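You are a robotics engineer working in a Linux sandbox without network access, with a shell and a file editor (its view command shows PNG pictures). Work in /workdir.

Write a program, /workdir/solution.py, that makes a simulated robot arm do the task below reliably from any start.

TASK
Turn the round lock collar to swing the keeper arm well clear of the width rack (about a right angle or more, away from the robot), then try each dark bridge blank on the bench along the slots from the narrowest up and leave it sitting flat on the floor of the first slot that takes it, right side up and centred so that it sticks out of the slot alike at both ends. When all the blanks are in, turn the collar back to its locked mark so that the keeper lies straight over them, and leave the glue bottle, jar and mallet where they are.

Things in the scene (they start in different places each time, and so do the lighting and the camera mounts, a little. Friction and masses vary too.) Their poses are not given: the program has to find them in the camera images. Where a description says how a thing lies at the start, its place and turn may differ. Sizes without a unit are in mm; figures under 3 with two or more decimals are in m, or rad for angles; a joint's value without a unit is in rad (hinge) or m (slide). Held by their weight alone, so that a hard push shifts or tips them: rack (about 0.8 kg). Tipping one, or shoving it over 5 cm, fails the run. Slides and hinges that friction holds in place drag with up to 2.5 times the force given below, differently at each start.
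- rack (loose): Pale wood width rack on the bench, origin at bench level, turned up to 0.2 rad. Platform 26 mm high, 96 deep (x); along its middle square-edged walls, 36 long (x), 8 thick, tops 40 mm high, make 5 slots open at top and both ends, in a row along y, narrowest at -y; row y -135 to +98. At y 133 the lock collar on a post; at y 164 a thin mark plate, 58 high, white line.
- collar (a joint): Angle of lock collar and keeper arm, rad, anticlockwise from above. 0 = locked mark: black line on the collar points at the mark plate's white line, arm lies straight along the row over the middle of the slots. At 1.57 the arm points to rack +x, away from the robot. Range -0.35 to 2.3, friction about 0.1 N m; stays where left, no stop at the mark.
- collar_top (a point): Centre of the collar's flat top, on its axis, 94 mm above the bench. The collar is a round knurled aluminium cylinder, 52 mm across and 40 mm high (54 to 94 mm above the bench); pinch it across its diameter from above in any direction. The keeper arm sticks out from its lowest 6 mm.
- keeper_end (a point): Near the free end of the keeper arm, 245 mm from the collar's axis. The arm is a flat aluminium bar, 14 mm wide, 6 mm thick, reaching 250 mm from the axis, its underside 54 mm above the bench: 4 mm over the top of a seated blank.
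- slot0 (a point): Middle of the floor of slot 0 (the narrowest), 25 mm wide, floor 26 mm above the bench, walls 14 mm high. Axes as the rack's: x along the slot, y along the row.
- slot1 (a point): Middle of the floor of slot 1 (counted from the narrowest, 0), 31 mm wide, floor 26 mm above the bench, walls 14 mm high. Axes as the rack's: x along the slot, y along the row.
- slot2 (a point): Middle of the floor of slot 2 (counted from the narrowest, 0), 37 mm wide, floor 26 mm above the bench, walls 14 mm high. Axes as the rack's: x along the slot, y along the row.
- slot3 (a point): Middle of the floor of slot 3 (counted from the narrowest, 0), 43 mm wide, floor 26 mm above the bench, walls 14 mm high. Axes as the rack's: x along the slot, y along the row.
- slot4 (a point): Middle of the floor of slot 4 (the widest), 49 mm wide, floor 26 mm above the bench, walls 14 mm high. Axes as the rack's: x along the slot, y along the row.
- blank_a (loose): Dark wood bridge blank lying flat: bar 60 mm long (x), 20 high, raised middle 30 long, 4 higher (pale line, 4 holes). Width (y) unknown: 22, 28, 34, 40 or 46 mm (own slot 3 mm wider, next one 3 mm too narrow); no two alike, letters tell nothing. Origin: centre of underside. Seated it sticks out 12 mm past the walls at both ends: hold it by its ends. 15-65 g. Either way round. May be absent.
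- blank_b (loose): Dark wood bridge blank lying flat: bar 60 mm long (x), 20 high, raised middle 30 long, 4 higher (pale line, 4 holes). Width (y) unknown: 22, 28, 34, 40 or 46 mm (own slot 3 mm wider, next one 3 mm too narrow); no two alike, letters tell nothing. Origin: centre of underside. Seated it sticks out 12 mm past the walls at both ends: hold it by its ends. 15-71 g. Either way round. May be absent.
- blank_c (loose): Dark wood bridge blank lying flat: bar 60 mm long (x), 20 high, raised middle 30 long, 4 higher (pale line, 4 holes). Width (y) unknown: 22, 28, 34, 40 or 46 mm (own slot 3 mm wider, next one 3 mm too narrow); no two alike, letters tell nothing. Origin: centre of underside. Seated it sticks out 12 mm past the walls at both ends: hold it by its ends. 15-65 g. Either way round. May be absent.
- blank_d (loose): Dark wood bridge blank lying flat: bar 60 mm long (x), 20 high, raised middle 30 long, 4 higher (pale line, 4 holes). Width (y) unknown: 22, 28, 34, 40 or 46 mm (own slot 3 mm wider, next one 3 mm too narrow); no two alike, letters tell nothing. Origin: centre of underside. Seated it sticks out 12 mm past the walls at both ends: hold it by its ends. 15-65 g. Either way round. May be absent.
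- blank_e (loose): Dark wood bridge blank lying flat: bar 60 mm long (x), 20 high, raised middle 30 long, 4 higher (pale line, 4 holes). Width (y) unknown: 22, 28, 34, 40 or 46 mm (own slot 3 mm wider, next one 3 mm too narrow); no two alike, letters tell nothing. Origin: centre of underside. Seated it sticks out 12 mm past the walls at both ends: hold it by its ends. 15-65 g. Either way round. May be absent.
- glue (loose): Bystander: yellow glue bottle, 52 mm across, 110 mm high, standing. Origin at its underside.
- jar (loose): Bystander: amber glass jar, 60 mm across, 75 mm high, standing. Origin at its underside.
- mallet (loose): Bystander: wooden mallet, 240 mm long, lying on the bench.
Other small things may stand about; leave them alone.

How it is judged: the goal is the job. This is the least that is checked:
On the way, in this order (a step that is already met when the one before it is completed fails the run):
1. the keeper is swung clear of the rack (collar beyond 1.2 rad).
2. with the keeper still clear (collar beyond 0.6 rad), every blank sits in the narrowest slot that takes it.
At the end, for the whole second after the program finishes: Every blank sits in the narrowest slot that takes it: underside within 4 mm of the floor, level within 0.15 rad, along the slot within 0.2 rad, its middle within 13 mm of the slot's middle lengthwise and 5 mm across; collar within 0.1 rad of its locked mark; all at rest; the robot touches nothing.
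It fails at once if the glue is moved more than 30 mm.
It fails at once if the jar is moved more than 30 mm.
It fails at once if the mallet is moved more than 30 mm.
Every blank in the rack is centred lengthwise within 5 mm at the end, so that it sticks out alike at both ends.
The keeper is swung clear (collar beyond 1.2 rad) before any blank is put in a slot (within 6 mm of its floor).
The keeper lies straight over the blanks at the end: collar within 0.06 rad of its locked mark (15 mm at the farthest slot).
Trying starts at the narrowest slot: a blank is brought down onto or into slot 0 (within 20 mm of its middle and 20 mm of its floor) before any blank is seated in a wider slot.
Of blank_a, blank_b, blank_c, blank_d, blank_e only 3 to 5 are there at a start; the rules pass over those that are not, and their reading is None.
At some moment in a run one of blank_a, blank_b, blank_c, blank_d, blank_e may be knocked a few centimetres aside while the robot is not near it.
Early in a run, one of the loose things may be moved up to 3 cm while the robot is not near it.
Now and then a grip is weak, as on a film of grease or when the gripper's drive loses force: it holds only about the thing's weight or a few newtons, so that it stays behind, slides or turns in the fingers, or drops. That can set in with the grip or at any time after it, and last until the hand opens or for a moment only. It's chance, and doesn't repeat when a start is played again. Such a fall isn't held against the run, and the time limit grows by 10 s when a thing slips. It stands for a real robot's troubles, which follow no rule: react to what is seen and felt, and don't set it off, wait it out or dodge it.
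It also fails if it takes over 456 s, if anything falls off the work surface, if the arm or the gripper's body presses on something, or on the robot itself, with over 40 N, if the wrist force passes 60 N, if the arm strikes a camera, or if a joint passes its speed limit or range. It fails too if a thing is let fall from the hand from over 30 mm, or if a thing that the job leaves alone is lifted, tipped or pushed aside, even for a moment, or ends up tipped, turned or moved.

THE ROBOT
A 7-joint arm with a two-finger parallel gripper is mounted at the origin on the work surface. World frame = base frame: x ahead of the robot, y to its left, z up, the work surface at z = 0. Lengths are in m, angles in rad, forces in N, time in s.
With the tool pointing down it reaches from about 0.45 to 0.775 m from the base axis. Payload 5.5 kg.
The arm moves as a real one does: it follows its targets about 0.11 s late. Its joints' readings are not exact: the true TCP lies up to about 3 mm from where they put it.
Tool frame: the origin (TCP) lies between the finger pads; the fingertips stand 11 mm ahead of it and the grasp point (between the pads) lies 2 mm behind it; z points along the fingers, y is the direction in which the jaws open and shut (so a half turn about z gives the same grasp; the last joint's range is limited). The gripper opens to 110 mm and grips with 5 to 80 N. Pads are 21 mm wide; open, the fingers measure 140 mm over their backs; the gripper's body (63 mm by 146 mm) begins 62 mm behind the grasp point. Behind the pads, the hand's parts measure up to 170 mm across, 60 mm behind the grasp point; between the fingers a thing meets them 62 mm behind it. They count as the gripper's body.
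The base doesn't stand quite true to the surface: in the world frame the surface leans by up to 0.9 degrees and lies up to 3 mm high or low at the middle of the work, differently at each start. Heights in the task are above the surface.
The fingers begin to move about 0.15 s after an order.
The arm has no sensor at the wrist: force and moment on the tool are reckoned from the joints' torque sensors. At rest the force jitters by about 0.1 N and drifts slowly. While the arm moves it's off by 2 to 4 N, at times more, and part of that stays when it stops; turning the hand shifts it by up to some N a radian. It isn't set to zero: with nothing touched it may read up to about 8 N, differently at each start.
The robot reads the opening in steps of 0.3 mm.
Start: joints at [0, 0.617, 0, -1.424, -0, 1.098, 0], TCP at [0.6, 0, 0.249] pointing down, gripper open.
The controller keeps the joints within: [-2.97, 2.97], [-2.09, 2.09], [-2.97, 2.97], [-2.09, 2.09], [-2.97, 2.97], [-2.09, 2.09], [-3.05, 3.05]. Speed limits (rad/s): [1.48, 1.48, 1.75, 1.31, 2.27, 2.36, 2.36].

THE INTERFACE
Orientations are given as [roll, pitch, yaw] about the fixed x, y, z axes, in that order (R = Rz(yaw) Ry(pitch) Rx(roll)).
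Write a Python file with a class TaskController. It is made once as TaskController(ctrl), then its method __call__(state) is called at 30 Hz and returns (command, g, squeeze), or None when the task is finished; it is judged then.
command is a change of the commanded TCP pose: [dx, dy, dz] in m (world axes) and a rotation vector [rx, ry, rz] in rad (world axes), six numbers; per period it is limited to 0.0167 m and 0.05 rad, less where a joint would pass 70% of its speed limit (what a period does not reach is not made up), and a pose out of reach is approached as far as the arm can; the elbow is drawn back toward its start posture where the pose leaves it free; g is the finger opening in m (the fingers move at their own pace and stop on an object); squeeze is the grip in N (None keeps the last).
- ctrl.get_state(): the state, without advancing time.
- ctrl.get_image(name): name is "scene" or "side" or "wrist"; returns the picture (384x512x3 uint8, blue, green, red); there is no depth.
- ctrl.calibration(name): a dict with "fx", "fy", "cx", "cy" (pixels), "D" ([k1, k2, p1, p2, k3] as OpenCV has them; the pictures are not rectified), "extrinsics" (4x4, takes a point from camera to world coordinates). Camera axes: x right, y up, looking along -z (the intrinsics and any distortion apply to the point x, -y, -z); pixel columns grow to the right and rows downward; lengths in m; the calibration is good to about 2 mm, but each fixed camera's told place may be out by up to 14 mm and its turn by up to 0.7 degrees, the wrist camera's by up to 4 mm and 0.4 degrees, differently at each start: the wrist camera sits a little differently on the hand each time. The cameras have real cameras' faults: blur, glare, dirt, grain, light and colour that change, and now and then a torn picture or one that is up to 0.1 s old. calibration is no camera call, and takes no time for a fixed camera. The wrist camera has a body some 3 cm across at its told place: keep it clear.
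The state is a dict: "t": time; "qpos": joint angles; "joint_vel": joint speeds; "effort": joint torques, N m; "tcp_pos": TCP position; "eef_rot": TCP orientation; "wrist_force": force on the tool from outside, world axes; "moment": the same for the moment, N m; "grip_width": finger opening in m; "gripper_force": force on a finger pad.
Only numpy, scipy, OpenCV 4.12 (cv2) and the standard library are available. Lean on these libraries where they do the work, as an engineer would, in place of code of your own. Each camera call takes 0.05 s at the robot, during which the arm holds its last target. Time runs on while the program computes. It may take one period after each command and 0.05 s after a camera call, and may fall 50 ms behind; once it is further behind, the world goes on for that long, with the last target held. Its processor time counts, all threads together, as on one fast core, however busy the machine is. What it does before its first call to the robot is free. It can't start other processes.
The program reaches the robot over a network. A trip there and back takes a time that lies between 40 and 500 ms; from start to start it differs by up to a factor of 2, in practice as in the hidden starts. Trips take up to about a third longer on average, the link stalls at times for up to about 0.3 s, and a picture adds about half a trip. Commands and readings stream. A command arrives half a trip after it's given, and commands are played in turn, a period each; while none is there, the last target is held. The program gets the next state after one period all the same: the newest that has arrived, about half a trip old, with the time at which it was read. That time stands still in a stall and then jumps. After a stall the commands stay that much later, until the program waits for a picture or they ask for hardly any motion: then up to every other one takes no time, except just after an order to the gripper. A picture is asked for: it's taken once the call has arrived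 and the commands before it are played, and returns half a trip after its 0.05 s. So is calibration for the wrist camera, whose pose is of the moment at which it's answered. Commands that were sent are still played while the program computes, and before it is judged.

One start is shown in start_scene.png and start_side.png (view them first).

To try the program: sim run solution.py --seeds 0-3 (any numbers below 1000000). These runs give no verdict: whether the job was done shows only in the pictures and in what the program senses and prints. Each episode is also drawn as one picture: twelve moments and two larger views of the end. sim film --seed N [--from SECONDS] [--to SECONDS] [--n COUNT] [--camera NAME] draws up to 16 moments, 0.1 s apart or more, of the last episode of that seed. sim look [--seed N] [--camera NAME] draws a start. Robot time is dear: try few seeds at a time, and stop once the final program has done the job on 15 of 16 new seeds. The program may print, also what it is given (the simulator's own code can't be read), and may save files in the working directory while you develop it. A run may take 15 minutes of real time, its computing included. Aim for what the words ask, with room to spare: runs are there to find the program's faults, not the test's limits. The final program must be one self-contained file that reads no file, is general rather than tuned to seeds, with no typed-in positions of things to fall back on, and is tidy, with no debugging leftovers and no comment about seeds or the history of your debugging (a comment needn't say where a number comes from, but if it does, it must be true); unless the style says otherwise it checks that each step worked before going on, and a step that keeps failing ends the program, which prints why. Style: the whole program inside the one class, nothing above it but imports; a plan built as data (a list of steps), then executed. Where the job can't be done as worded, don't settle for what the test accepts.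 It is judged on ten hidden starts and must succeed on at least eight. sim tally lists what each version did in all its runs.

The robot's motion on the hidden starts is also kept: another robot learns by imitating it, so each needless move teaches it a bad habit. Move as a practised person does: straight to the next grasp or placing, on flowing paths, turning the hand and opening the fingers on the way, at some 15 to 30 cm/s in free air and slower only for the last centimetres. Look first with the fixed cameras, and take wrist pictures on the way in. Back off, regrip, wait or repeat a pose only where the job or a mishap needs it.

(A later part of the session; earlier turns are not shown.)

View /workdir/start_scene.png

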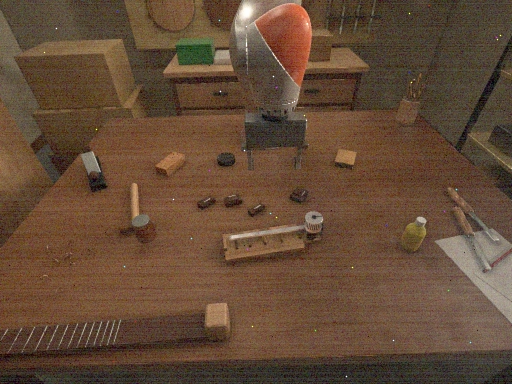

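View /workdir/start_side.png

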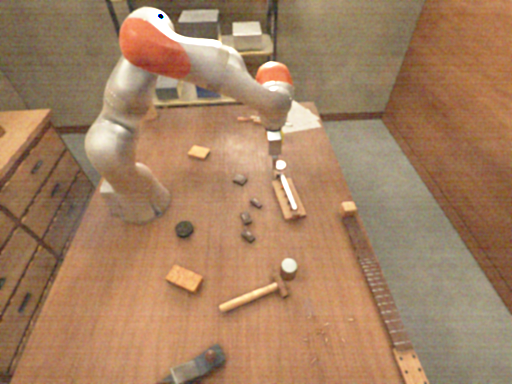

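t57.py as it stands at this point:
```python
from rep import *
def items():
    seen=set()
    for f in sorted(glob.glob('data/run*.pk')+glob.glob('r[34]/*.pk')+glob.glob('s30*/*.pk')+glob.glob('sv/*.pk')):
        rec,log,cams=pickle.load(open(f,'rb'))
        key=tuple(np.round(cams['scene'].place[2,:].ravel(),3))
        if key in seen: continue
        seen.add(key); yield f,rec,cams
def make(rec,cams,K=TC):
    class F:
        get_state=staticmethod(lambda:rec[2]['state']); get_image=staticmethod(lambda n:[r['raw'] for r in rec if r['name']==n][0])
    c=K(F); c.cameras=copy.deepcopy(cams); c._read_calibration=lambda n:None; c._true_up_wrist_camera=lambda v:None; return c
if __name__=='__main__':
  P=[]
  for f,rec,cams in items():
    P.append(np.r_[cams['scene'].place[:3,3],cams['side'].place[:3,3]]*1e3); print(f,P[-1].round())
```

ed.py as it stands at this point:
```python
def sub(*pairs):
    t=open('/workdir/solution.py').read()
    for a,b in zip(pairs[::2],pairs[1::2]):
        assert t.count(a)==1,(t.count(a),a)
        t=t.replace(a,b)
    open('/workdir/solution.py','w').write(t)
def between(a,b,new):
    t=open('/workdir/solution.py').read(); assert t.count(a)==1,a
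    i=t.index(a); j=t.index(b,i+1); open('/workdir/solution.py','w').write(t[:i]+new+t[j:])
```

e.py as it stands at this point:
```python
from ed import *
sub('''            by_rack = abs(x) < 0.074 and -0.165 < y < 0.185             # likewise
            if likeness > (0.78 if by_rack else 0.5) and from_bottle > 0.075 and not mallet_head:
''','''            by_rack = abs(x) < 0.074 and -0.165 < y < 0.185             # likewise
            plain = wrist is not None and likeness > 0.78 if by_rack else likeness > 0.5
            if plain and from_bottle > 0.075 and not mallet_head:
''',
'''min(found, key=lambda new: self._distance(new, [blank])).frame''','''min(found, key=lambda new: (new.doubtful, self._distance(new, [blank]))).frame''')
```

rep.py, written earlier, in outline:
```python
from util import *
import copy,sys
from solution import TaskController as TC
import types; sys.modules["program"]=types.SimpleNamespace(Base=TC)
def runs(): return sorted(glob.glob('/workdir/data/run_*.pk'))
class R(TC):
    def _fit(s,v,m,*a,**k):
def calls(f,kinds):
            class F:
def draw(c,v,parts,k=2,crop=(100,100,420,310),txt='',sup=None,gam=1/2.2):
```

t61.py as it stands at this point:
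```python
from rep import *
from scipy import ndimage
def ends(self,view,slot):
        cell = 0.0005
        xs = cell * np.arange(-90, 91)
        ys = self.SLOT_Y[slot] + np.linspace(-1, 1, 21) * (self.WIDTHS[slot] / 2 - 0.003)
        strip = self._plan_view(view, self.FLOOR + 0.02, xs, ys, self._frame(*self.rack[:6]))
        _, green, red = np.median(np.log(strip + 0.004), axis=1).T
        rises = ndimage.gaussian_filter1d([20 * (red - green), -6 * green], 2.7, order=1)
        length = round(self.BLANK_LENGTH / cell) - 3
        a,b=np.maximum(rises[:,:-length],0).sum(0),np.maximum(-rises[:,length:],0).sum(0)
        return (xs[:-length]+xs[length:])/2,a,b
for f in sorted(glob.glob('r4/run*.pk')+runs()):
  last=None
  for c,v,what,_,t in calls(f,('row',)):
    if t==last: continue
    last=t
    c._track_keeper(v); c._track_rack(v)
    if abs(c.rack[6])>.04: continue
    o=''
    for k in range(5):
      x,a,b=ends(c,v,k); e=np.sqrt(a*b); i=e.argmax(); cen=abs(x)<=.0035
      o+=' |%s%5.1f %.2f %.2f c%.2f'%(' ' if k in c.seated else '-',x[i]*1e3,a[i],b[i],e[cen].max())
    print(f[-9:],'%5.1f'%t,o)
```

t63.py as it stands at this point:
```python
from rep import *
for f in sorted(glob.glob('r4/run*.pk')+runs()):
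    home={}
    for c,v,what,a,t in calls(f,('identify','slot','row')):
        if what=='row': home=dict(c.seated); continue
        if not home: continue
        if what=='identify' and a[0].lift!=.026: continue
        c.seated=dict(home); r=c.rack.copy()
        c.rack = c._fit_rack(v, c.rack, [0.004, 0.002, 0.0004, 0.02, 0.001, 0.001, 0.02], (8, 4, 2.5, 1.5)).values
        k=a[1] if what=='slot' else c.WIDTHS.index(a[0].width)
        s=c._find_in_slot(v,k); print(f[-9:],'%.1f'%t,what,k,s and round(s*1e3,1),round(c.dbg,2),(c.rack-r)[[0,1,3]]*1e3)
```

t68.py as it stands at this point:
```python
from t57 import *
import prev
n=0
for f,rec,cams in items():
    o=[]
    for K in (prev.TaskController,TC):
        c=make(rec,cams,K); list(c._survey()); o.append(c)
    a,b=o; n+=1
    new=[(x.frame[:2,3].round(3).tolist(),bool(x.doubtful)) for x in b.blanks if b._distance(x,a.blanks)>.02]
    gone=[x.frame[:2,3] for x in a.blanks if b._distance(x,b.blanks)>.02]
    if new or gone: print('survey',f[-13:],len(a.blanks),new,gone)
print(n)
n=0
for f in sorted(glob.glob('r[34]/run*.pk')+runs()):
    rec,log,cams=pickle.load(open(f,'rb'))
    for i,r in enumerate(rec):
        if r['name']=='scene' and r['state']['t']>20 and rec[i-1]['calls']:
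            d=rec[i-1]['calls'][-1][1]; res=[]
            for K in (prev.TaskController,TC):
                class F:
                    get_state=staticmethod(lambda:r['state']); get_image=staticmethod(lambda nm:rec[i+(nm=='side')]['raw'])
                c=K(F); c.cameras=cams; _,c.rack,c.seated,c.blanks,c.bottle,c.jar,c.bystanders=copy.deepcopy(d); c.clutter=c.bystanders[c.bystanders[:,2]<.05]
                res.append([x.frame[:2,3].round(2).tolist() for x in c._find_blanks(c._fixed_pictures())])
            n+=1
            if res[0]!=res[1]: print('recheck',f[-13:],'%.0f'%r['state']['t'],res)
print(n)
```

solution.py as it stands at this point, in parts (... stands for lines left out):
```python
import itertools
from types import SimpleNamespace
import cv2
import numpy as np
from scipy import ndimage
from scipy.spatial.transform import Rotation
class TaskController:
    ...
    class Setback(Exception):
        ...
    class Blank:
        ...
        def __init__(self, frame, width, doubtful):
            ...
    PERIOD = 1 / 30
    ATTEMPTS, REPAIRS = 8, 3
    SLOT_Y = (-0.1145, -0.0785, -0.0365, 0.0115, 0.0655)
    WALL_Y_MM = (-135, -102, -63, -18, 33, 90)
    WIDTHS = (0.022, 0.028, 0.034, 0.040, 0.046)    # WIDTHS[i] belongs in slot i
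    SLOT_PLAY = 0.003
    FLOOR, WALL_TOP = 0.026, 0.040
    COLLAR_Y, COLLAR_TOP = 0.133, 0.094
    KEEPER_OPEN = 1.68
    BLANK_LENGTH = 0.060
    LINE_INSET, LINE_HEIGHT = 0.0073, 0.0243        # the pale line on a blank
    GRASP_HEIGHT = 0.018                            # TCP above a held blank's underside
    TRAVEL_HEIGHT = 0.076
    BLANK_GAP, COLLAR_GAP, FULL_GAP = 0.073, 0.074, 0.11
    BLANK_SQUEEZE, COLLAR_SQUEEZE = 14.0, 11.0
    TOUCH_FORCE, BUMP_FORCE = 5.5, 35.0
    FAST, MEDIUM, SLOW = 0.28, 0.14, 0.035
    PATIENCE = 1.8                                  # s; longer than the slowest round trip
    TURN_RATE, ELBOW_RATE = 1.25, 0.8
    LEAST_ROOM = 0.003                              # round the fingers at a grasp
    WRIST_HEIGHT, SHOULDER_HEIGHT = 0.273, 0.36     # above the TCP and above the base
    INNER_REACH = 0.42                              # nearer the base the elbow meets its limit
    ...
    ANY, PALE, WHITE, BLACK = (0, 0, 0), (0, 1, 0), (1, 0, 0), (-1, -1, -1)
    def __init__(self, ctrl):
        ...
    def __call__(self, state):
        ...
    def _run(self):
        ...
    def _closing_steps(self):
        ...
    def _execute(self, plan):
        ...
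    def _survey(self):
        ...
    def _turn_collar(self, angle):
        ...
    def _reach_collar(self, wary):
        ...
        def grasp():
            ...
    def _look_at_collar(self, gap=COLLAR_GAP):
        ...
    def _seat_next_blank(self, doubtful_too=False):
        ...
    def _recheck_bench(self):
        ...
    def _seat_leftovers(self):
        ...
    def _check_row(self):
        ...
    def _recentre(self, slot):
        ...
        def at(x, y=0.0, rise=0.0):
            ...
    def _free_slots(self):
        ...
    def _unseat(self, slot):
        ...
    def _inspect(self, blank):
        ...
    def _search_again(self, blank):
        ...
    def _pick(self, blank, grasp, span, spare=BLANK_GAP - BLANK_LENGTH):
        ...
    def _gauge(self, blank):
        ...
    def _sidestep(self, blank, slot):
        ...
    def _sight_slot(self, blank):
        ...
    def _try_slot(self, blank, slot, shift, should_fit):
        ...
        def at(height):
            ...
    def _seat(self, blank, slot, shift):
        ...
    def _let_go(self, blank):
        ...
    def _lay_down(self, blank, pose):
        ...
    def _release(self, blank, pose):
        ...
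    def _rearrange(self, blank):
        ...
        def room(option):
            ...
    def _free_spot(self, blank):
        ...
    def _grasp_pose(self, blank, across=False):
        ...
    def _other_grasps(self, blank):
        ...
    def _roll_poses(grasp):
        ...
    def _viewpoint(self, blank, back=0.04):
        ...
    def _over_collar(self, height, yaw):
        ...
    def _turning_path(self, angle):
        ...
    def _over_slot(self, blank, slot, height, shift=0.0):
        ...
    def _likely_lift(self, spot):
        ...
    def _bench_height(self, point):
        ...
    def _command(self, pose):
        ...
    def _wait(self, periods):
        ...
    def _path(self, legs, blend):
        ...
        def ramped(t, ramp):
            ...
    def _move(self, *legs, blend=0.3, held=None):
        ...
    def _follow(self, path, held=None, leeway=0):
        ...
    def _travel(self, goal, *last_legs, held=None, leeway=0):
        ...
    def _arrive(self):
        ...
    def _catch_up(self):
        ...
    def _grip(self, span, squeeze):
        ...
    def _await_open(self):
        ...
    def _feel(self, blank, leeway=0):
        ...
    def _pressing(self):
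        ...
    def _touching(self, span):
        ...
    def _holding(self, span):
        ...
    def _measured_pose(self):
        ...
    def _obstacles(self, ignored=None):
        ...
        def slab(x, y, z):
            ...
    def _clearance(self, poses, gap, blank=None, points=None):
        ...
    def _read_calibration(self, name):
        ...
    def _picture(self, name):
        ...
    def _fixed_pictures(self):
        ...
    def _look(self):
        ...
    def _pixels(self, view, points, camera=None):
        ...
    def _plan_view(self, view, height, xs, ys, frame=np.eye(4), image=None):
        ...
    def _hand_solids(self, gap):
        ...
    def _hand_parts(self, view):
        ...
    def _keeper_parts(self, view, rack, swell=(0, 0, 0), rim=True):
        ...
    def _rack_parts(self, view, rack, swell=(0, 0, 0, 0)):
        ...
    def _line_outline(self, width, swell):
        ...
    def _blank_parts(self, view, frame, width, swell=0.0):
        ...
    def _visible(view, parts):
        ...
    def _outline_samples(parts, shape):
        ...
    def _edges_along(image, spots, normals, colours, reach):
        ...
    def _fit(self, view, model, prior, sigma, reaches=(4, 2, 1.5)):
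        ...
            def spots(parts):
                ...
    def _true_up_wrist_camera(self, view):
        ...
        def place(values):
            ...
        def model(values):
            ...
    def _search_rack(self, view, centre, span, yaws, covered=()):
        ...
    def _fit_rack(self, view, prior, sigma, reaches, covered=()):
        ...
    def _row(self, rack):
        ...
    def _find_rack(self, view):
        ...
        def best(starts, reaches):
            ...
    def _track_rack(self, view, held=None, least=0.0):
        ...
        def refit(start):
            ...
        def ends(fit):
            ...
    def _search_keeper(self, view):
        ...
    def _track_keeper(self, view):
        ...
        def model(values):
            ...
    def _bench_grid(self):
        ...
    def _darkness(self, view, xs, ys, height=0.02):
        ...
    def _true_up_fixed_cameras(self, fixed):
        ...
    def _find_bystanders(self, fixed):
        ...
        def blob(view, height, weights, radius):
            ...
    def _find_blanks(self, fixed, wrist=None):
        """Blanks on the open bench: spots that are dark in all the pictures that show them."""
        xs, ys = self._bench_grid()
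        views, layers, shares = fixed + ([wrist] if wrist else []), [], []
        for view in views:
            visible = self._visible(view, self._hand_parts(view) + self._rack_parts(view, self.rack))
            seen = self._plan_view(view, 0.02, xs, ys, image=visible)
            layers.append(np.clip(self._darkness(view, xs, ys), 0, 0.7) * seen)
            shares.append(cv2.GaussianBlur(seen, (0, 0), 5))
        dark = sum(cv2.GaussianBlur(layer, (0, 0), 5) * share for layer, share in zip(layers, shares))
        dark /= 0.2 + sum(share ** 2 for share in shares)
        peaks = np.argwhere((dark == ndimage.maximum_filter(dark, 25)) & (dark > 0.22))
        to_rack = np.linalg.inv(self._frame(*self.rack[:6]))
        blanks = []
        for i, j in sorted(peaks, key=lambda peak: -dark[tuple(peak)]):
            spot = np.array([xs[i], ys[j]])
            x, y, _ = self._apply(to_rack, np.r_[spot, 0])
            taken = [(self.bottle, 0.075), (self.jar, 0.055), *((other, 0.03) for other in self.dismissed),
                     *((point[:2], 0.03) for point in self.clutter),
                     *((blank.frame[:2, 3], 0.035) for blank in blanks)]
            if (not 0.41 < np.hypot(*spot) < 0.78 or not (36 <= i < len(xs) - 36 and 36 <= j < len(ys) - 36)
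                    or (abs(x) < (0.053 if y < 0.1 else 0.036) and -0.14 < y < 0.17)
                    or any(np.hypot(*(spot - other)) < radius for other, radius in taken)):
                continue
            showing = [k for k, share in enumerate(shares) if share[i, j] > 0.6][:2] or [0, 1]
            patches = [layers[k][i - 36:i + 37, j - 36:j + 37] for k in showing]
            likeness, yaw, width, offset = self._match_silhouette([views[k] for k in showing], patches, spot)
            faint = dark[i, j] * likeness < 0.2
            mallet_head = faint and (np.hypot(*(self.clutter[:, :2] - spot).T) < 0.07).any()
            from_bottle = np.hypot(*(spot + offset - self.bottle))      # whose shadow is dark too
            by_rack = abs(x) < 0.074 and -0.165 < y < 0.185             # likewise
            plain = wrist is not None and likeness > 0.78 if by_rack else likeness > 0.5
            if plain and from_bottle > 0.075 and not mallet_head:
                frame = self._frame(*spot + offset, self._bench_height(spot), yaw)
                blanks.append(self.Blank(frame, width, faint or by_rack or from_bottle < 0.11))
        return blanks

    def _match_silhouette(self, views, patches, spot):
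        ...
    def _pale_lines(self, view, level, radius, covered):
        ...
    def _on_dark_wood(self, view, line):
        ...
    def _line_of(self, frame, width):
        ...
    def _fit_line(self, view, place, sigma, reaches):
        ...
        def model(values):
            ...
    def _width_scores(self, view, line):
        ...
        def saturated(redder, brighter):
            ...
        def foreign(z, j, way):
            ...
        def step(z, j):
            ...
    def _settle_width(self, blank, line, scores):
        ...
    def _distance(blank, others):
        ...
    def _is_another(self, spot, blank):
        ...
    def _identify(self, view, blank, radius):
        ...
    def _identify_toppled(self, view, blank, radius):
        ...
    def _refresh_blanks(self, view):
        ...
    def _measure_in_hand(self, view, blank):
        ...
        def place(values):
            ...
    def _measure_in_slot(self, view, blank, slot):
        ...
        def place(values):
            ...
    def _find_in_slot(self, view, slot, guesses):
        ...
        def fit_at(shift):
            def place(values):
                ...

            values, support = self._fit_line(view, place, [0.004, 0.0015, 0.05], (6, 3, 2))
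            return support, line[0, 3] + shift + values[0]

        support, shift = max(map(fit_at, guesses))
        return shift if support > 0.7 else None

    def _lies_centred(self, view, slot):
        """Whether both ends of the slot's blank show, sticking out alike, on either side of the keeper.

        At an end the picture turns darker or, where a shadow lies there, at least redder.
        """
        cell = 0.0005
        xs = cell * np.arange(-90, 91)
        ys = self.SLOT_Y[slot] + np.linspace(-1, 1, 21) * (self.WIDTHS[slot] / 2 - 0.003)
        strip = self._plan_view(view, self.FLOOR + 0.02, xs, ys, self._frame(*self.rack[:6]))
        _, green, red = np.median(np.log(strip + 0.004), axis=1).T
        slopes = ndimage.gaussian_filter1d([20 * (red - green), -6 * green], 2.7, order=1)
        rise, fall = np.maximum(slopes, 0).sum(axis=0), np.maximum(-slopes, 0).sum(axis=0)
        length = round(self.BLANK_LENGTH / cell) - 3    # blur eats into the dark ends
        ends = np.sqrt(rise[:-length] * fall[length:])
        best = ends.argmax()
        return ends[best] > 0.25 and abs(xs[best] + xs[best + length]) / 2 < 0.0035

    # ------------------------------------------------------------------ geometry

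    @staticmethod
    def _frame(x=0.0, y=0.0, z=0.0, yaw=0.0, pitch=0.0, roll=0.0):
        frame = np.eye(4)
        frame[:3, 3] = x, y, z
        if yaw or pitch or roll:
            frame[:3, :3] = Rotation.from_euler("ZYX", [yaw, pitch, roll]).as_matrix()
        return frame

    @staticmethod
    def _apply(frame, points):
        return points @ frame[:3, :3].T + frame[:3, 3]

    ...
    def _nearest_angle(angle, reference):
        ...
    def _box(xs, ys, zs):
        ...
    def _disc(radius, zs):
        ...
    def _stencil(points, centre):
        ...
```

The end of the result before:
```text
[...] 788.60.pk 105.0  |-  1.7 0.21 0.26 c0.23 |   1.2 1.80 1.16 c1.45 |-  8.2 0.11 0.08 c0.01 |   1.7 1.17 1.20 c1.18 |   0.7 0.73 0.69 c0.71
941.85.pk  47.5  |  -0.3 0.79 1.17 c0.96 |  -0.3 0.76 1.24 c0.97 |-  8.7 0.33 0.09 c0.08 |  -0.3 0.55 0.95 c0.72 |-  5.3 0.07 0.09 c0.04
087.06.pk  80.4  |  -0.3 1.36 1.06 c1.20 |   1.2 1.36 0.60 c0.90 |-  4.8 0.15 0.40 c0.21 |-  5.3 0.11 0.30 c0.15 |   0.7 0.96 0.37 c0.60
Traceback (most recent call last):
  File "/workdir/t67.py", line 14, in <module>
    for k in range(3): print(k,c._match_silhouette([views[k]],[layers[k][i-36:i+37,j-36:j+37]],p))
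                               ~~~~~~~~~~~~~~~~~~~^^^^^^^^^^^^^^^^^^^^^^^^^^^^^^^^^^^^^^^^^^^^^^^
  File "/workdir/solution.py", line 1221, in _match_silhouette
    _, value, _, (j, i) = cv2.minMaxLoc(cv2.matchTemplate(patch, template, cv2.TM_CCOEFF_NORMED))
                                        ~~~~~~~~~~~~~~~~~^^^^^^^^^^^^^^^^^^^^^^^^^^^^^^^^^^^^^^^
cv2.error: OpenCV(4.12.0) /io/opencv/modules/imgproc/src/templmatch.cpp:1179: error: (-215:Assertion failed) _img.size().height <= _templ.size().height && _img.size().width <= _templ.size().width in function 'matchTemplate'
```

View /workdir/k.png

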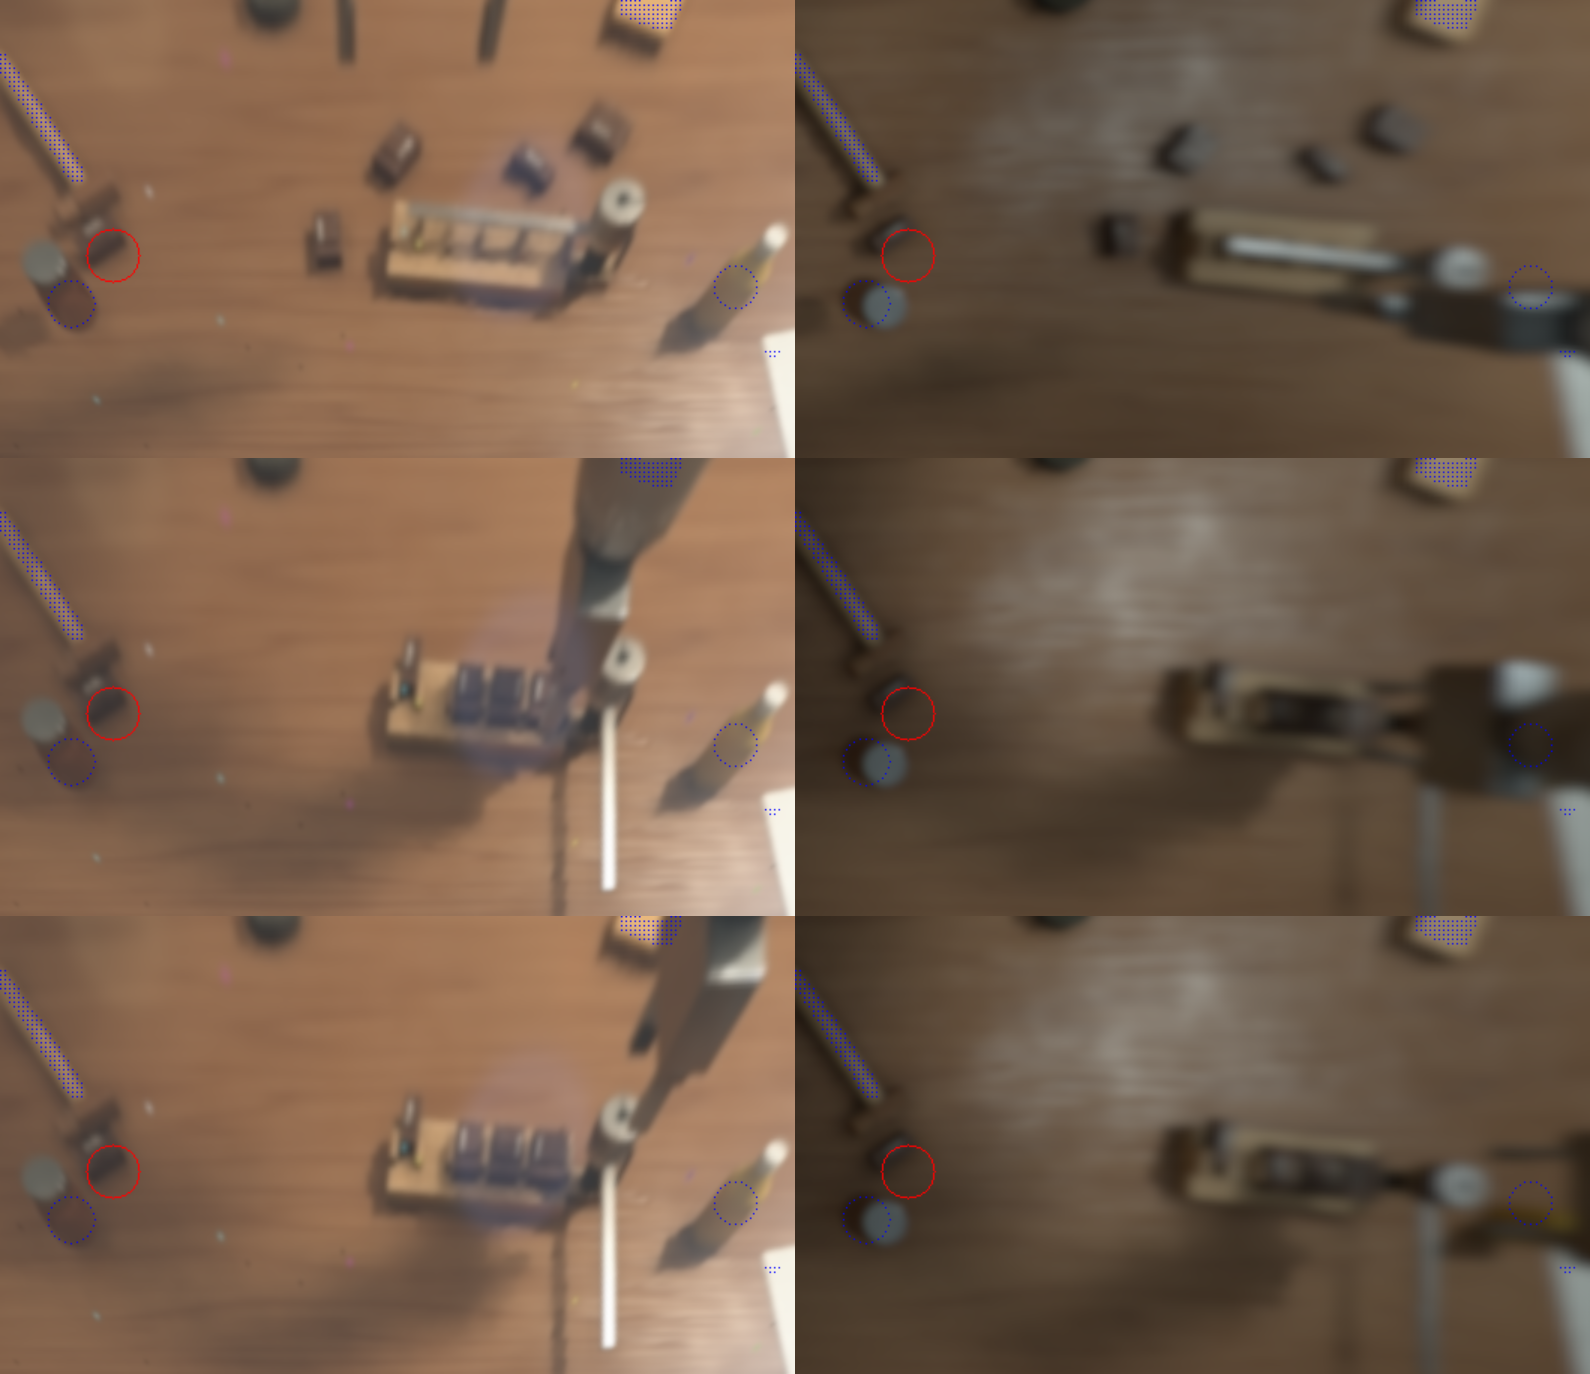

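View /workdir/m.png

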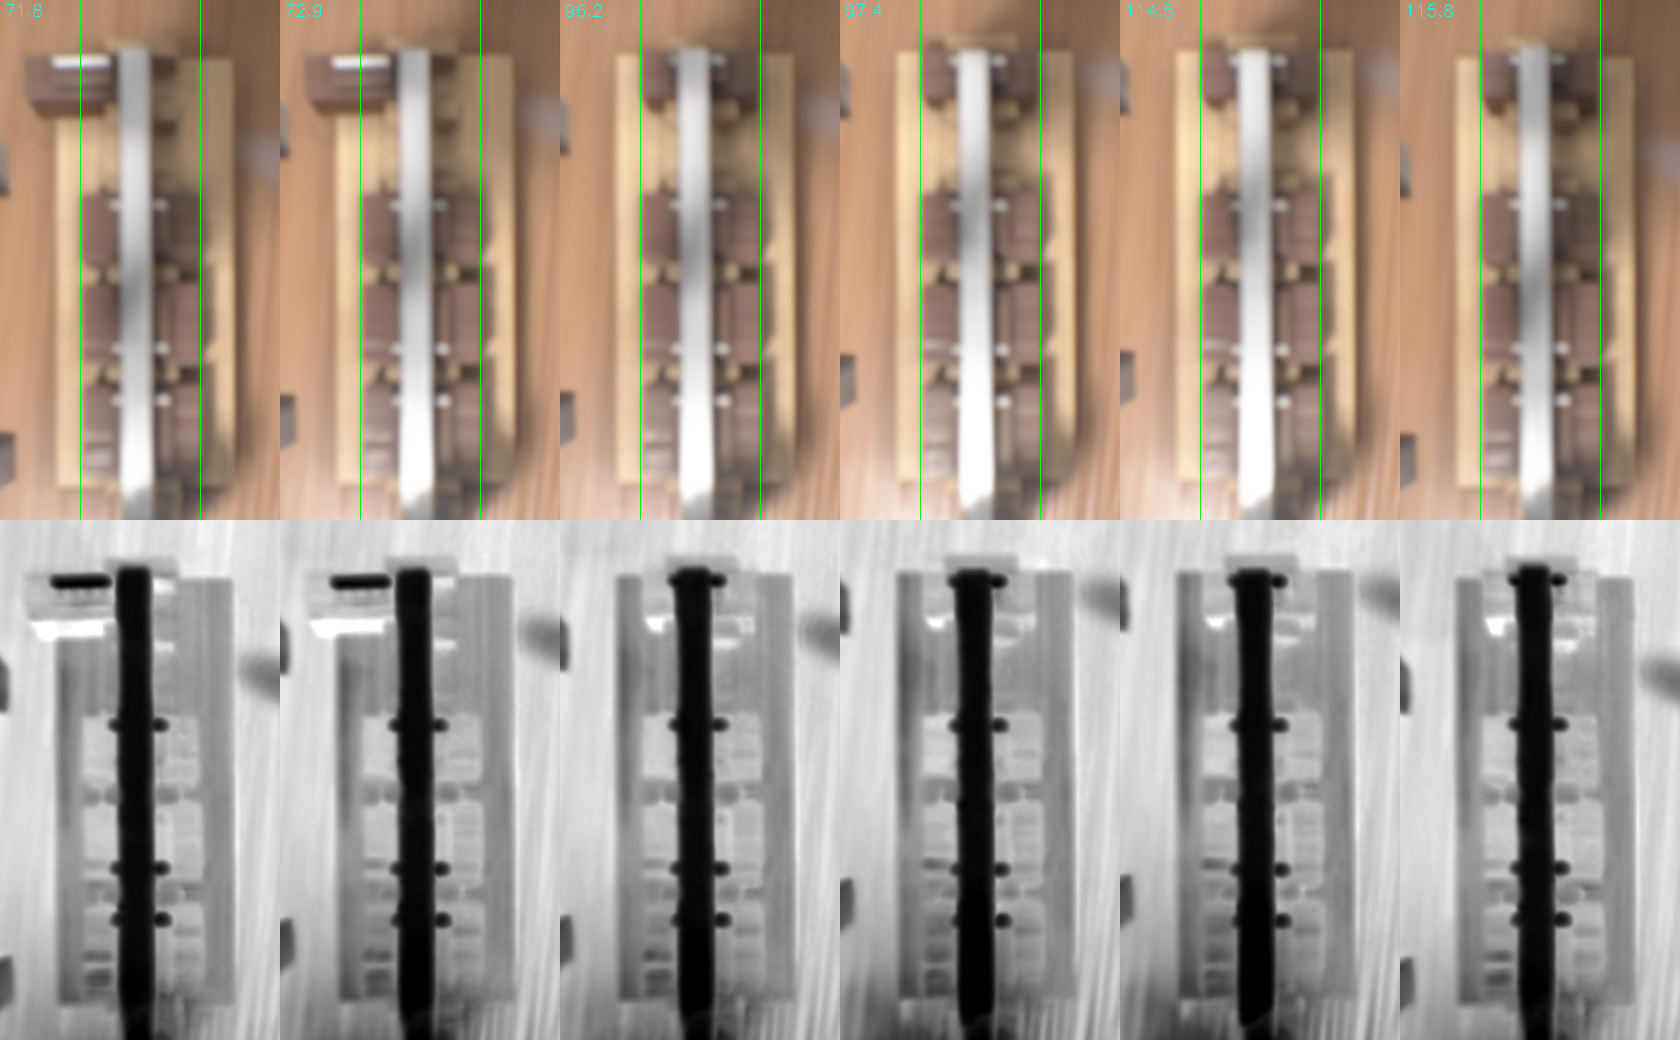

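```bash
cd /workdir && sed -i "s/sorted(glob.glob('r4\/run\*.pk')+runs())/runs()/" t61.py; python3 t61.py; cat > t70.py <<'E'
from t57 import *
from scipy import ndimage
def cands(c,views):
    xs,ys=c._bench_grid(); layers=[];shares=[];L=[];out=[]
    for view in views:
        seen=c._plan_view(view,.02,xs,ys,image=c._visible(view,c._hand_parts(view)+c._rack_parts(view,c.rack)))
        layers.append(np.clip(c._darkness(view,xs,ys),0,.7)*seen); shares.append(cv2.GaussianBlur(seen,(0,0),5))
        p=np.log(c._plan_view(view,.02,xs,ys)+.004); b=p[...,0]-p[...,2]
        L.append(cv2.GaussianBlur(b,(0,0),4)-cv2.GaussianBlur(b,(0,0),20))
    dark=sum(cv2.GaussianBlur(l,(0,0),5)*s for l,s in zip(layers,shares)); dark/=.2+sum(s**2 for s in shares)
    R=np.linalg.inv(c._frame(*c.rack[:6]))
    for i,j in np.argwhere((dark==ndimage.maximum_filter(dark,25))&(dark>.15)):
        p=np.array([xs[i],ys[j]]); x,y,_=c._apply(R,np.r_[p,0])
        if not(.41<np.hypot(*p)<.78 and 36<=i<len(xs)-36 and 36<=j<len(ys)-36) or (abs(x)<.074 and -.165<y<.185) or np.hypot(*(p-c.bottle))<.075 or np.hypot(*(p-c.jar))<.055: continue
        cl=np.hypot(*(c.clutter[:,:2]-p).T).min() if len(c.clutter) else 1
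        if cl<.03: continue
        sh=[k for k,s in enumerate(shares) if s[i,j]>.6][:2] or [0,1]
        lk=c._match_silhouette([views[k] for k in sh],[layers[k][i-36:i+37,j-36:j+37] for k in sh],p)[0]
        if lk>.5: out.append((p,dark[i,j],lk,[round(L[k][i-3:i+4,j-3:j+4].max().item(),2) for k in sh],cl))
    return out
strong=[]
for f,rec,cams in items():
    c=make(rec,cams); list(c._survey()); views=c._fixed_pictures()+[c._picture('wrist')]
    for p,d,lk,bl,cl in cands(c,views):
        if d*lk>.26: strong.append(np.mean(bl)); continue
        near=[b for b in c.blanks if np.hypot(*(b.frame[:2,3]-p))<.03]
        print(f[-13:],p,'dark %.2f like %.2f'%(d,lk),bl,'clutter %.0f'%(cl*1e3),'-' if not near else 'doubt' if near[0].doubtful else 'WRIST' if near[0].scores is not None else 'ok')
print(len(strong),np.percentile(strong,[0,2,10,50]))
f=runs()[0]; rec,log,cams=pickle.load(open(f,'rb')); c,*_=list(calls(f,('slot',)))[-1]; c.clutter=c.bystanders[c.bystanders[:,2]<.05]
for i,r in enumerate(rec):
    if r['name']=='scene':
        class F:
            get_state=staticmethod(lambda:r['state']); get_image=staticmethod(lambda nm:rec[i+(nm=='side')]['raw'])
        c.ctrl=F; print(r['state']['t'],[x for x in cands(c,c._fixed_pictures()) if r['state']['t']>5])
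E
python3 t70.py
```

```text
857.38.pk  71.8  |   4.8 0.23 0.19 c0.12 |- -6.8 0.19 0.15 c0.12 |   0.3 0.77 0.55 c0.65 |   2.8 0.46 0.42 c0.44 |   2.3 0.41 0.22 c0.30
857.38.pk  72.9  |   4.8 0.21 0.14 c0.11 |- -7.2 0.18 0.18 c0.11 |   1.7 0.51 0.50 c0.51 |   2.8 0.44 0.42 c0.43 |   2.3 0.29 0.13 c0.20
857.38.pk  96.2  |  -0.3 0.84 0.48 c0.64 |- -6.8 0.19 0.13 c0.09 |   1.7 0.50 0.44 c0.47 |   2.8 0.36 0.36 c0.36 |   2.8 0.24 0.19 c0.21
857.38.pk  97.4  |  -0.7 0.79 0.60 c0.69 |- -6.8 0.19 0.21 c0.17 |   2.8 0.38 0.47 c0.42 |   2.8 0.37 0.37 c0.37 |  12.2 0.17 0.19 c0.13
857.38.pk 114.5  |  -0.3 0.82 0.49 c0.64 |- -6.8 0.20 0.20 c0.19 |   2.3 0.45 0.38 c0.42 |   2.8 0.32 0.31 c0.31 |  11.2 0.14 0.19 c0.12
857.38.pk 115.8  |  -0.7 0.81 0.65 c0.73 |- -7.2 0.16 0.16 c0.16 |   0.3 0.79 0.56 c0.66 |   2.8 0.48 0.48 c0.48 |   2.8 0.34 0.26 c0.30
9230857.38.pk [ 0.56 -0.39] dark 0.22 like 0.72 [0.27, 0.34] clutter 85 doubt
9222959.97.pk [ 0.56 -0.41] dark 0.17 like 0.60 [0.42, -0.02] clutter 66 -
9223216.26.pk [0.42 0.21] dark 0.31 like 0.81 [0.19, -0.08] clutter 1000 ok
9223231.95.pk [ 0.63 -0.43] dark 0.17 like 0.70 [-0.11, -0.09] clutter 344 -
9224524.00.pk [ 0.57 -0.44] dark 0.26 like 0.58 [0.02, 0.03] clutter 58 -
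9224663.58.pk [ 0.61 -0.39] dark 0.22 like 0.72 [-0.06, -0.04] clutter 99 -
9225018.57.pk [0.39 0.23] dark 0.28 like 0.92 [0.14, 0.14] clutter 689 ok
9225018.57.pk [ 0.55 -0.43] dark 0.19 like 0.65 [-0.35, 0.01] clutter 38 -
9227234.70.pk [ 0.56 -0.46] dark 0.21 like 0.67 [-0.05, 0.02] clutter 1000 -
9227234.70.pk [ 0.59 -0.45] dark 0.22 like 0.73 [-0.07, -0.2] clutter 1000 -
9228378.08.pk [ 0.45 -0.37] dark 0.28 like 0.89 [0.41, 0.41] clutter 107 ok
9228378.08.pk [ 0.48 -0.36] dark 0.28 like 0.90 [0.3, 0.35] clutter 138 ok
9229047.75.pk [ 0.58 -0.45] dark 0.20 like 0.55 [0.14, 0.03] clutter 37 -
9225833.21.pk [ 0.53 -0.43] dark 0.21 like 0.71 [0.04, 0.23] clutter 71 -
9225833.21.pk [ 0.54 -0.36] dark 0.18 like 0.56 [-0.09, 0.05] clutter 121 -
9225833.21.pk [ 0.58 -0.24] dark 0.28 like 0.90 [0.41, 0.23] clutter 250 WRIST
9225837.59.pk [ 0.49 -0.13] dark 0.32 like 0.82 [0.23, 0.31] clutter 331 WRIST
9225837.59.pk [ 0.57 -0.24] dark 0.27 like 0.81 [0.29, 0.23] clutter 224 WRIST
9225845.77.pk [ 0.56 -0.45] dark 0.28 like 0.63 [0.01, -0.01] clutter 1000 doubt
9225845.77.pk [0.59 0.36] dark 0.24 like 0.65 [-0.03, -0.11] clutter 1000 doubt
9225854.12.pk [ 0.44 -0.16] dark 0.28 like 0.84 [0.14, 0.19] clutter 250 WRIST
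236 [-0.17 -0.03  0.09  0.25]
0.925 []
59.8917 [(array([ 0.57, -0.39]), np.float32(0.22479022), np.float64(0.7425976097583771), [0.34, 0.29], np.float64(0.09108238029388568))]
62.7167 [(array([ 0.57, -0.39]), np.float32(0.21268833), np.float64(0.7347662448883057), [0.33, 0.29], np.float64(0.09108238029388568)), (array([0.67, 0.38]), np.float32(0.43764454), np.float64(0.8269180357456207), [0.34, -0.13], np.float64(0.11131936040060607))]
```

```bash
cd /workdir && cp solution.py prev.py && cat > e.py <<'E'
from ed import *
between('    def _lies_centred(','    # ------------------------------------------------------------------ geometry','''    def _lies_centred(self, view, slot):
        """Whether the slot's blank and its pale line stick out alike on either side of the keeper.

        At the blank's ends the picture turns darker or, where a shadow lies there, at least redder.
        """
        cell, rack, width = 0.0005, self._frame(*self.rack[:6]), self.WIDTHS[slot]
        xs, across = cell * np.arange(-90, 91), np.linspace(-1, 1, 21)

        def strip(height, middle, half):
            return np.log(self._plan_view(view, self.FLOOR + height, xs, middle + half * across, rack) + 0.004)

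        def both_ends(profiles, length):
            slopes = ndimage.gaussian_filter1d(profiles, 2.7, order=1)
            rise, fall = np.maximum(slopes, 0).sum(axis=0), np.maximum(-slopes, 0).sum(axis=0)
            return np.sqrt(np.interp(shifts - length / 2, xs, rise) * np.interp(shifts + length / 2, xs, fall))

        shifts = cell * np.arange(-28, 29)
        _, green, red = np.median(strip(0.02, self.SLOT_Y[slot], width / 2 - 0.003), axis=1).T
        blue = strip(self.LINE_HEIGHT, self._line_of(self.seated[slot], width)[1, 3], 0.003)[..., 0].max(axis=1)
        # Blur makes the dark bar look shorter and the pale line longer.
        bar = both_ends([20 * (red - green), -6 * green], self.BLANK_LENGTH - 0.0015)
        ends = bar + both_ends([6 * blue], 0.0286)
        self.dbg = ends.max(), shifts[ends.argmax()], bar[ends.argmax()], ends[abs(shifts) < 0.0035].max()
        return ends.max() > 0.4 and abs(shifts[ends.argmax()]) < 0.0036

''')
sub('''        views, layers, shares = fixed + ([wrist] if wrist else []), [], []
''','''        views, layers, shares, tints = fixed + ([wrist] if wrist else []), [], [], []
''',
'''            shares.append(cv2.GaussianBlur(seen, (0, 0), 5))
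''','''            shares.append(cv2.GaussianBlur(seen, (0, 0), 5))
            blue = np.log(self._plan_view(view, 0.02, xs, ys) + 0.004) @ np.float32([1, 0, -1])
            tints.append(cv2.GaussianBlur(blue, (0, 0), 4) - cv2.GaussianBlur(blue, (0, 0), 20))
''',
'& (dark > 0.22))','& (dark > 0.15))',
'''            patches = [layers[k][i - 36''','''            bluish = min(tints[k][i - 3:i + 4, j - 3:j + 4].max() for k in showing) > 0.12  # unlike shadows
            if dark[i, j] < 0.22 and not bluish:
                continue
            patches = [layers[k][i - 36''',
'faint = dark[i, j] * likeness < 0.2\n','faint = dark[i, j] * likeness < (0.12 if bluish else 0.2)\n')
E
python3 e.py; python3 -m pyflakes solution.py; awk 'length>110{print FILENAME": "FNR}' solution.py; cat > t71.py <<'E'
from rep import *
for f in sorted(glob.glob('r4/run*.pk')+runs()):
  last=None
  for c,v,what,_,t in calls(f,('row',)):
    if t==last: continue
    last=t; c._track_keeper(v); c._track_rack(v)
    if abs(c.rack[6])>.04: continue
    o=''
    for k in sorted(c.seated):
      ok=c._lies_centred(v,k); m,s,b,cen=c.dbg; o+=' |%s%5.1f %.2f b%.2f'%(' ' if ok else '*',s*1e3,m,b)+('' if ok else ' c%.2f'%cen)
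    print(f[-9:],'%5.1f'%t,o)
E
python3 t71.py; sed -i "s/    if new or gone:/    ch=[x.frame[:2,3].round(2).tolist() for x in b.blanks for y in a.blanks if b._distance(x,[y])<.02 and x.doubtful!=y.doubtful]\n    if ch: print('doubt changed',f[-13:],ch)\n    if new or gone:/" t68.py; python3 t68.py
```

```text
solution.py: 1484
solution.py: 1489
solution.py: 1493
857.38.pk  71.8  |*  4.0 0.45 b0.18 c0.38 |   0.0 1.43 b0.64 |   1.0 1.03 b0.39 |   1.5 0.96 b0.26
857.38.pk  72.9  |*  4.5 0.16 b0.16 c0.15 |   0.5 1.03 b0.42 |   1.0 0.95 b0.32 |   1.5 0.76 b0.16
857.38.pk  96.2  |  -0.5 1.19 b0.63 |   0.0 1.03 b0.37 |   1.0 0.95 b0.32 |   1.5 0.77 b0.15
857.38.pk  97.4  |  -1.0 1.43 b0.68 |   0.0 0.94 b0.31 |   1.0 0.85 b0.28 |   1.5 0.68 b0.12
857.38.pk 114.5  |  -0.5 1.38 b0.63 |   0.0 0.89 b0.32 |   1.0 0.83 b0.27 |   1.5 0.66 b0.12
857.38.pk 115.8  |  -1.0 1.27 b0.71 |   0.0 1.43 b0.66 |   1.0 1.07 b0.41 |   1.5 0.90 b0.20
169.55.pk  64.3  |   0.5 2.07 b1.08 |*  6.0 2.12 b1.25 c0.53 |   0.0 1.72 b0.80 |   0.5 1.77 b1.13 |   0.5 1.34 b0.94
218.64.pk  51.6  |*  6.5 1.79 b1.11 c0.93 |  -0.5 2.75 b1.42 |*-14.0 0.78 b0.51 c0.08 |   0.5 2.68 b1.47
231.90.pk  63.3  |  -0.5 2.09 b1.24 |*  7.0 2.95 b1.50 c0.68 |* -6.5 0.48 b0.16 c0.17 |*  0.0 0.11 b0.11 c0.11 |   0.5 1.77 b0.95
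234.70.pk  70.0  |*-14.0 0.56 b0.19 c0.18 |* -6.5 0.06 b0.06 c0.00 |*  6.0 1.79 b0.97 c1.05 |   0.5 2.18 b1.20 |   1.0 2.08 b1.09
405.53.pk 130.8  |  -0.5 1.88 b0.90 |  -0.5 1.56 b0.82 |  -0.5 1.94 b1.04 |   0.0 1.44 b0.92 |  -0.5 0.90 b0.54
515.29.pk  63.2  |  -0.5 2.12 b1.26 |*  7.0 2.91 b1.50 c0.72 |*-14.0 0.48 b0.41 c0.14 |*  1.5 0.10 b0.10 c0.10 |   0.5 1.78 b0.98
515.29.pk  64.2  |  -0.5 2.10 b1.11 |*  7.0 2.86 b1.43 c0.65 |* -8.5 0.49 b0.21 c0.14 |*  1.0 0.12 b0.12 c0.12 |   0.5 1.73 b0.88
737.03.pk  63.0  |   0.5 1.81 b0.86 |*  8.5 2.29 b1.29 c0.25 |   0.0 1.65 b0.80 |   0.0 1.77 b1.08 |   0.0 1.19 b0.91
737.03.pk  64.6  |  -0.5 2.06 b0.96 |*  8.0 2.10 b1.04 c0.25 |  -0.5 2.04 b1.16 |   0.0 1.82 b1.05 |  -0.5 1.25 b0.77
737.03.pk  89.0  |   0.5 2.12 b1.05 |  -0.5 2.00 b1.03 |   0.0 1.96 b1.13 |   0.5 1.77 b1.09 |   1.0 1.25 b0.77
803.43.pk  64.0  |  -0.5 1.93 b1.21 |*  7.0 2.99 b1.51 c0.60 |* -6.5 0.49 b0.21 c0.29 |* -5.0 0.13 b0.03 c0.11 |   0.5 1.77 b0.98
803.43.pk  65.1  |  -0.5 1.99 b1.12 |*  7.0 2.90 b1.44 c0.52 |* -8.5 0.43 b0.24 c0.25 |*  1.0 0.14 b0.14 c0.14 |   0.5 1.69 b0.87
803.43.pk  96.7  |  -0.5 2.29 b1.12 |  -0.5 3.03 b1.57 |   0.5 2.54 b1.29 |  -0.5 2.23 b1.36 |   0.5 1.73 b0.87
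819.58.pk  73.9  |*-14.0 0.61 b0.16 c0.17 |*  2.5 0.12 b0.12 c0.12 |*  6.0 1.73 b0.96 c1.04 |   0.5 2.21 b1.19 |   1.0 2.13 b1.13
819.58.pk  74.9  |*-14.0 0.63 b0.22 c0.07 |*  0.5 0.09 b0.09 c0.09 |*  5.5 1.79 b0.93 c1.09 |   0.0 2.15 b1.13 |   0.5 2.05 b1.01
819.58.pk 120.1  |   0.0 2.52 b1.32 |   0.0 2.51 b1.35 |  -1.0 1.99 b1.07 |   0.5 2.22 b1.15 |   1.0 2.03 b0.96
378.08.pk  63.9  |  -0.5 2.33 b1.19 |*  9.5 0.31 b0.31 c0.00 |  -0.5 1.82 b0.77 |   0.0 2.06 b0.86
378.08.pk  65.2  |  -1.0 2.14 b1.17 |* 10.5 0.39 b0.39 c0.03 |  -0.5 1.91 b0.97 |   0.5 2.06 b0.89
378.08.pk  87.4  |  -1.0 2.06 b1.08 |  -1.0 2.03 b0.82 |  -0.5 1.88 b0.85 |   0.0 1.93 b0.84
378.08.pk  88.6  |  -1.0 1.99 b1.05 |  -1.0 1.96 b1.01 |  -0.5 1.95 b0.93 |   0.0 1.96 b0.87
413.51.pk  79.3  |  -0.5 1.21 b0.54 |*  5.0 0.16 b0.16 c0.12 |  -0.5 1.36 b0.66 |   0.0 1.12 b0.53 |   0.5 0.50 b0.40
413.51.pk  80.4  |  -1.0 1.19 b0.46 |*  7.5 0.13 b0.08 c0.06 |  -1.0 1.24 b0.61 |   0.0 0.98 b0.48 |   0.5 0.43 b0.35
628.28.pk  63.2  |  -1.0 2.39 b1.23 |* 11.0 0.37 b0.37 c0.05 |  -0.5 1.94 b0.81 |   0.0 2.05 b0.85
628.28.pk  64.4  |  -1.0 2.22 b1.18 |* 10.5 0.12 b0.11 c0.00 |  -0.5 1.99 b0.98 |   0.0 2.05 b0.88
628.28.pk  84.5  |  -1.0 2.03 b1.06 |  -0.5 1.80 b0.82 |  -0.5 1.76 b0.80 |   0.0 1.98 b0.88
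642.48.pk  79.3  |  -1.0 1.11 b0.54 |* -7.5 0.13 b0.13 c0.09 |  -0.5 1.31 b0.62 |   0.0 1.13 b0.53 |   0.5 0.50 b0.38
642.48.pk  80.5  |  -1.0 1.19 b0.58 |*  2.0 0.19 b0.19 c0.19 |  -0.5 1.29 b0.63 |   0.0 1.02 b0.52 |   1.0 0.43 b0.36
642.48.pk 100.1  |  -0.5 1.18 b0.58 |  -0.5 1.41 b0.69 |  -0.5 1.29 b0.64 |   0.0 0.99 b0.49 |   0.5 0.43 b0.33
705.38.pk  69.8  |*-14.0 0.54 b0.16 c0.20 |*  1.0 0.12 b0.12 c0.12 |*  6.0 1.81 b0.99 c1.05 |   0.5 2.21 b1.21 |   1.0 2.10 b1.09
705.38.pk  70.8  |*-14.0 0.60 b0.20 c0.16 |* -0.5 0.09 b0.09 c0.09 |*  5.5 1.80 b0.91 c1.06 |   0.0 2.14 b1.11 |   0.5 2.02 b0.98
705.38.pk  96.5  |  -0.5 2.52 b1.35 |   0.0 2.55 b1.35 |   0.0 2.06 b1.10 |   0.5 2.23 b1.11 |   1.0 2.03 b0.97
788.60.pk  63.8  |   0.5 2.35 b1.38 |   1.5 2.00 b1.17 |* 14.0 0.29 b0.29 c0.01
788.60.pk  65.5  |   1.0 2.41 b1.43 |   1.0 1.83 b0.95 |* 14.0 0.30 b0.30 c0.00
788.60.pk 105.0  |   0.5 2.35 b1.32 |   1.0 1.95 b1.06 |   0.5 1.13 b0.70
941.85.pk  47.5  |   0.0 1.66 b0.96 |  -0.5 1.72 b0.97 |   0.0 1.29 b0.71
087.06.pk  80.4  |  -0.5 1.98 b1.18 |   0.5 1.63 b0.86 |   0.0 1.11 b0.57
doubt changed 9230857.38.pk [[0.56, -0.4]]
survey 9228788.60.pk 3 [([0.636, -0.276], True)] []
61
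28
```

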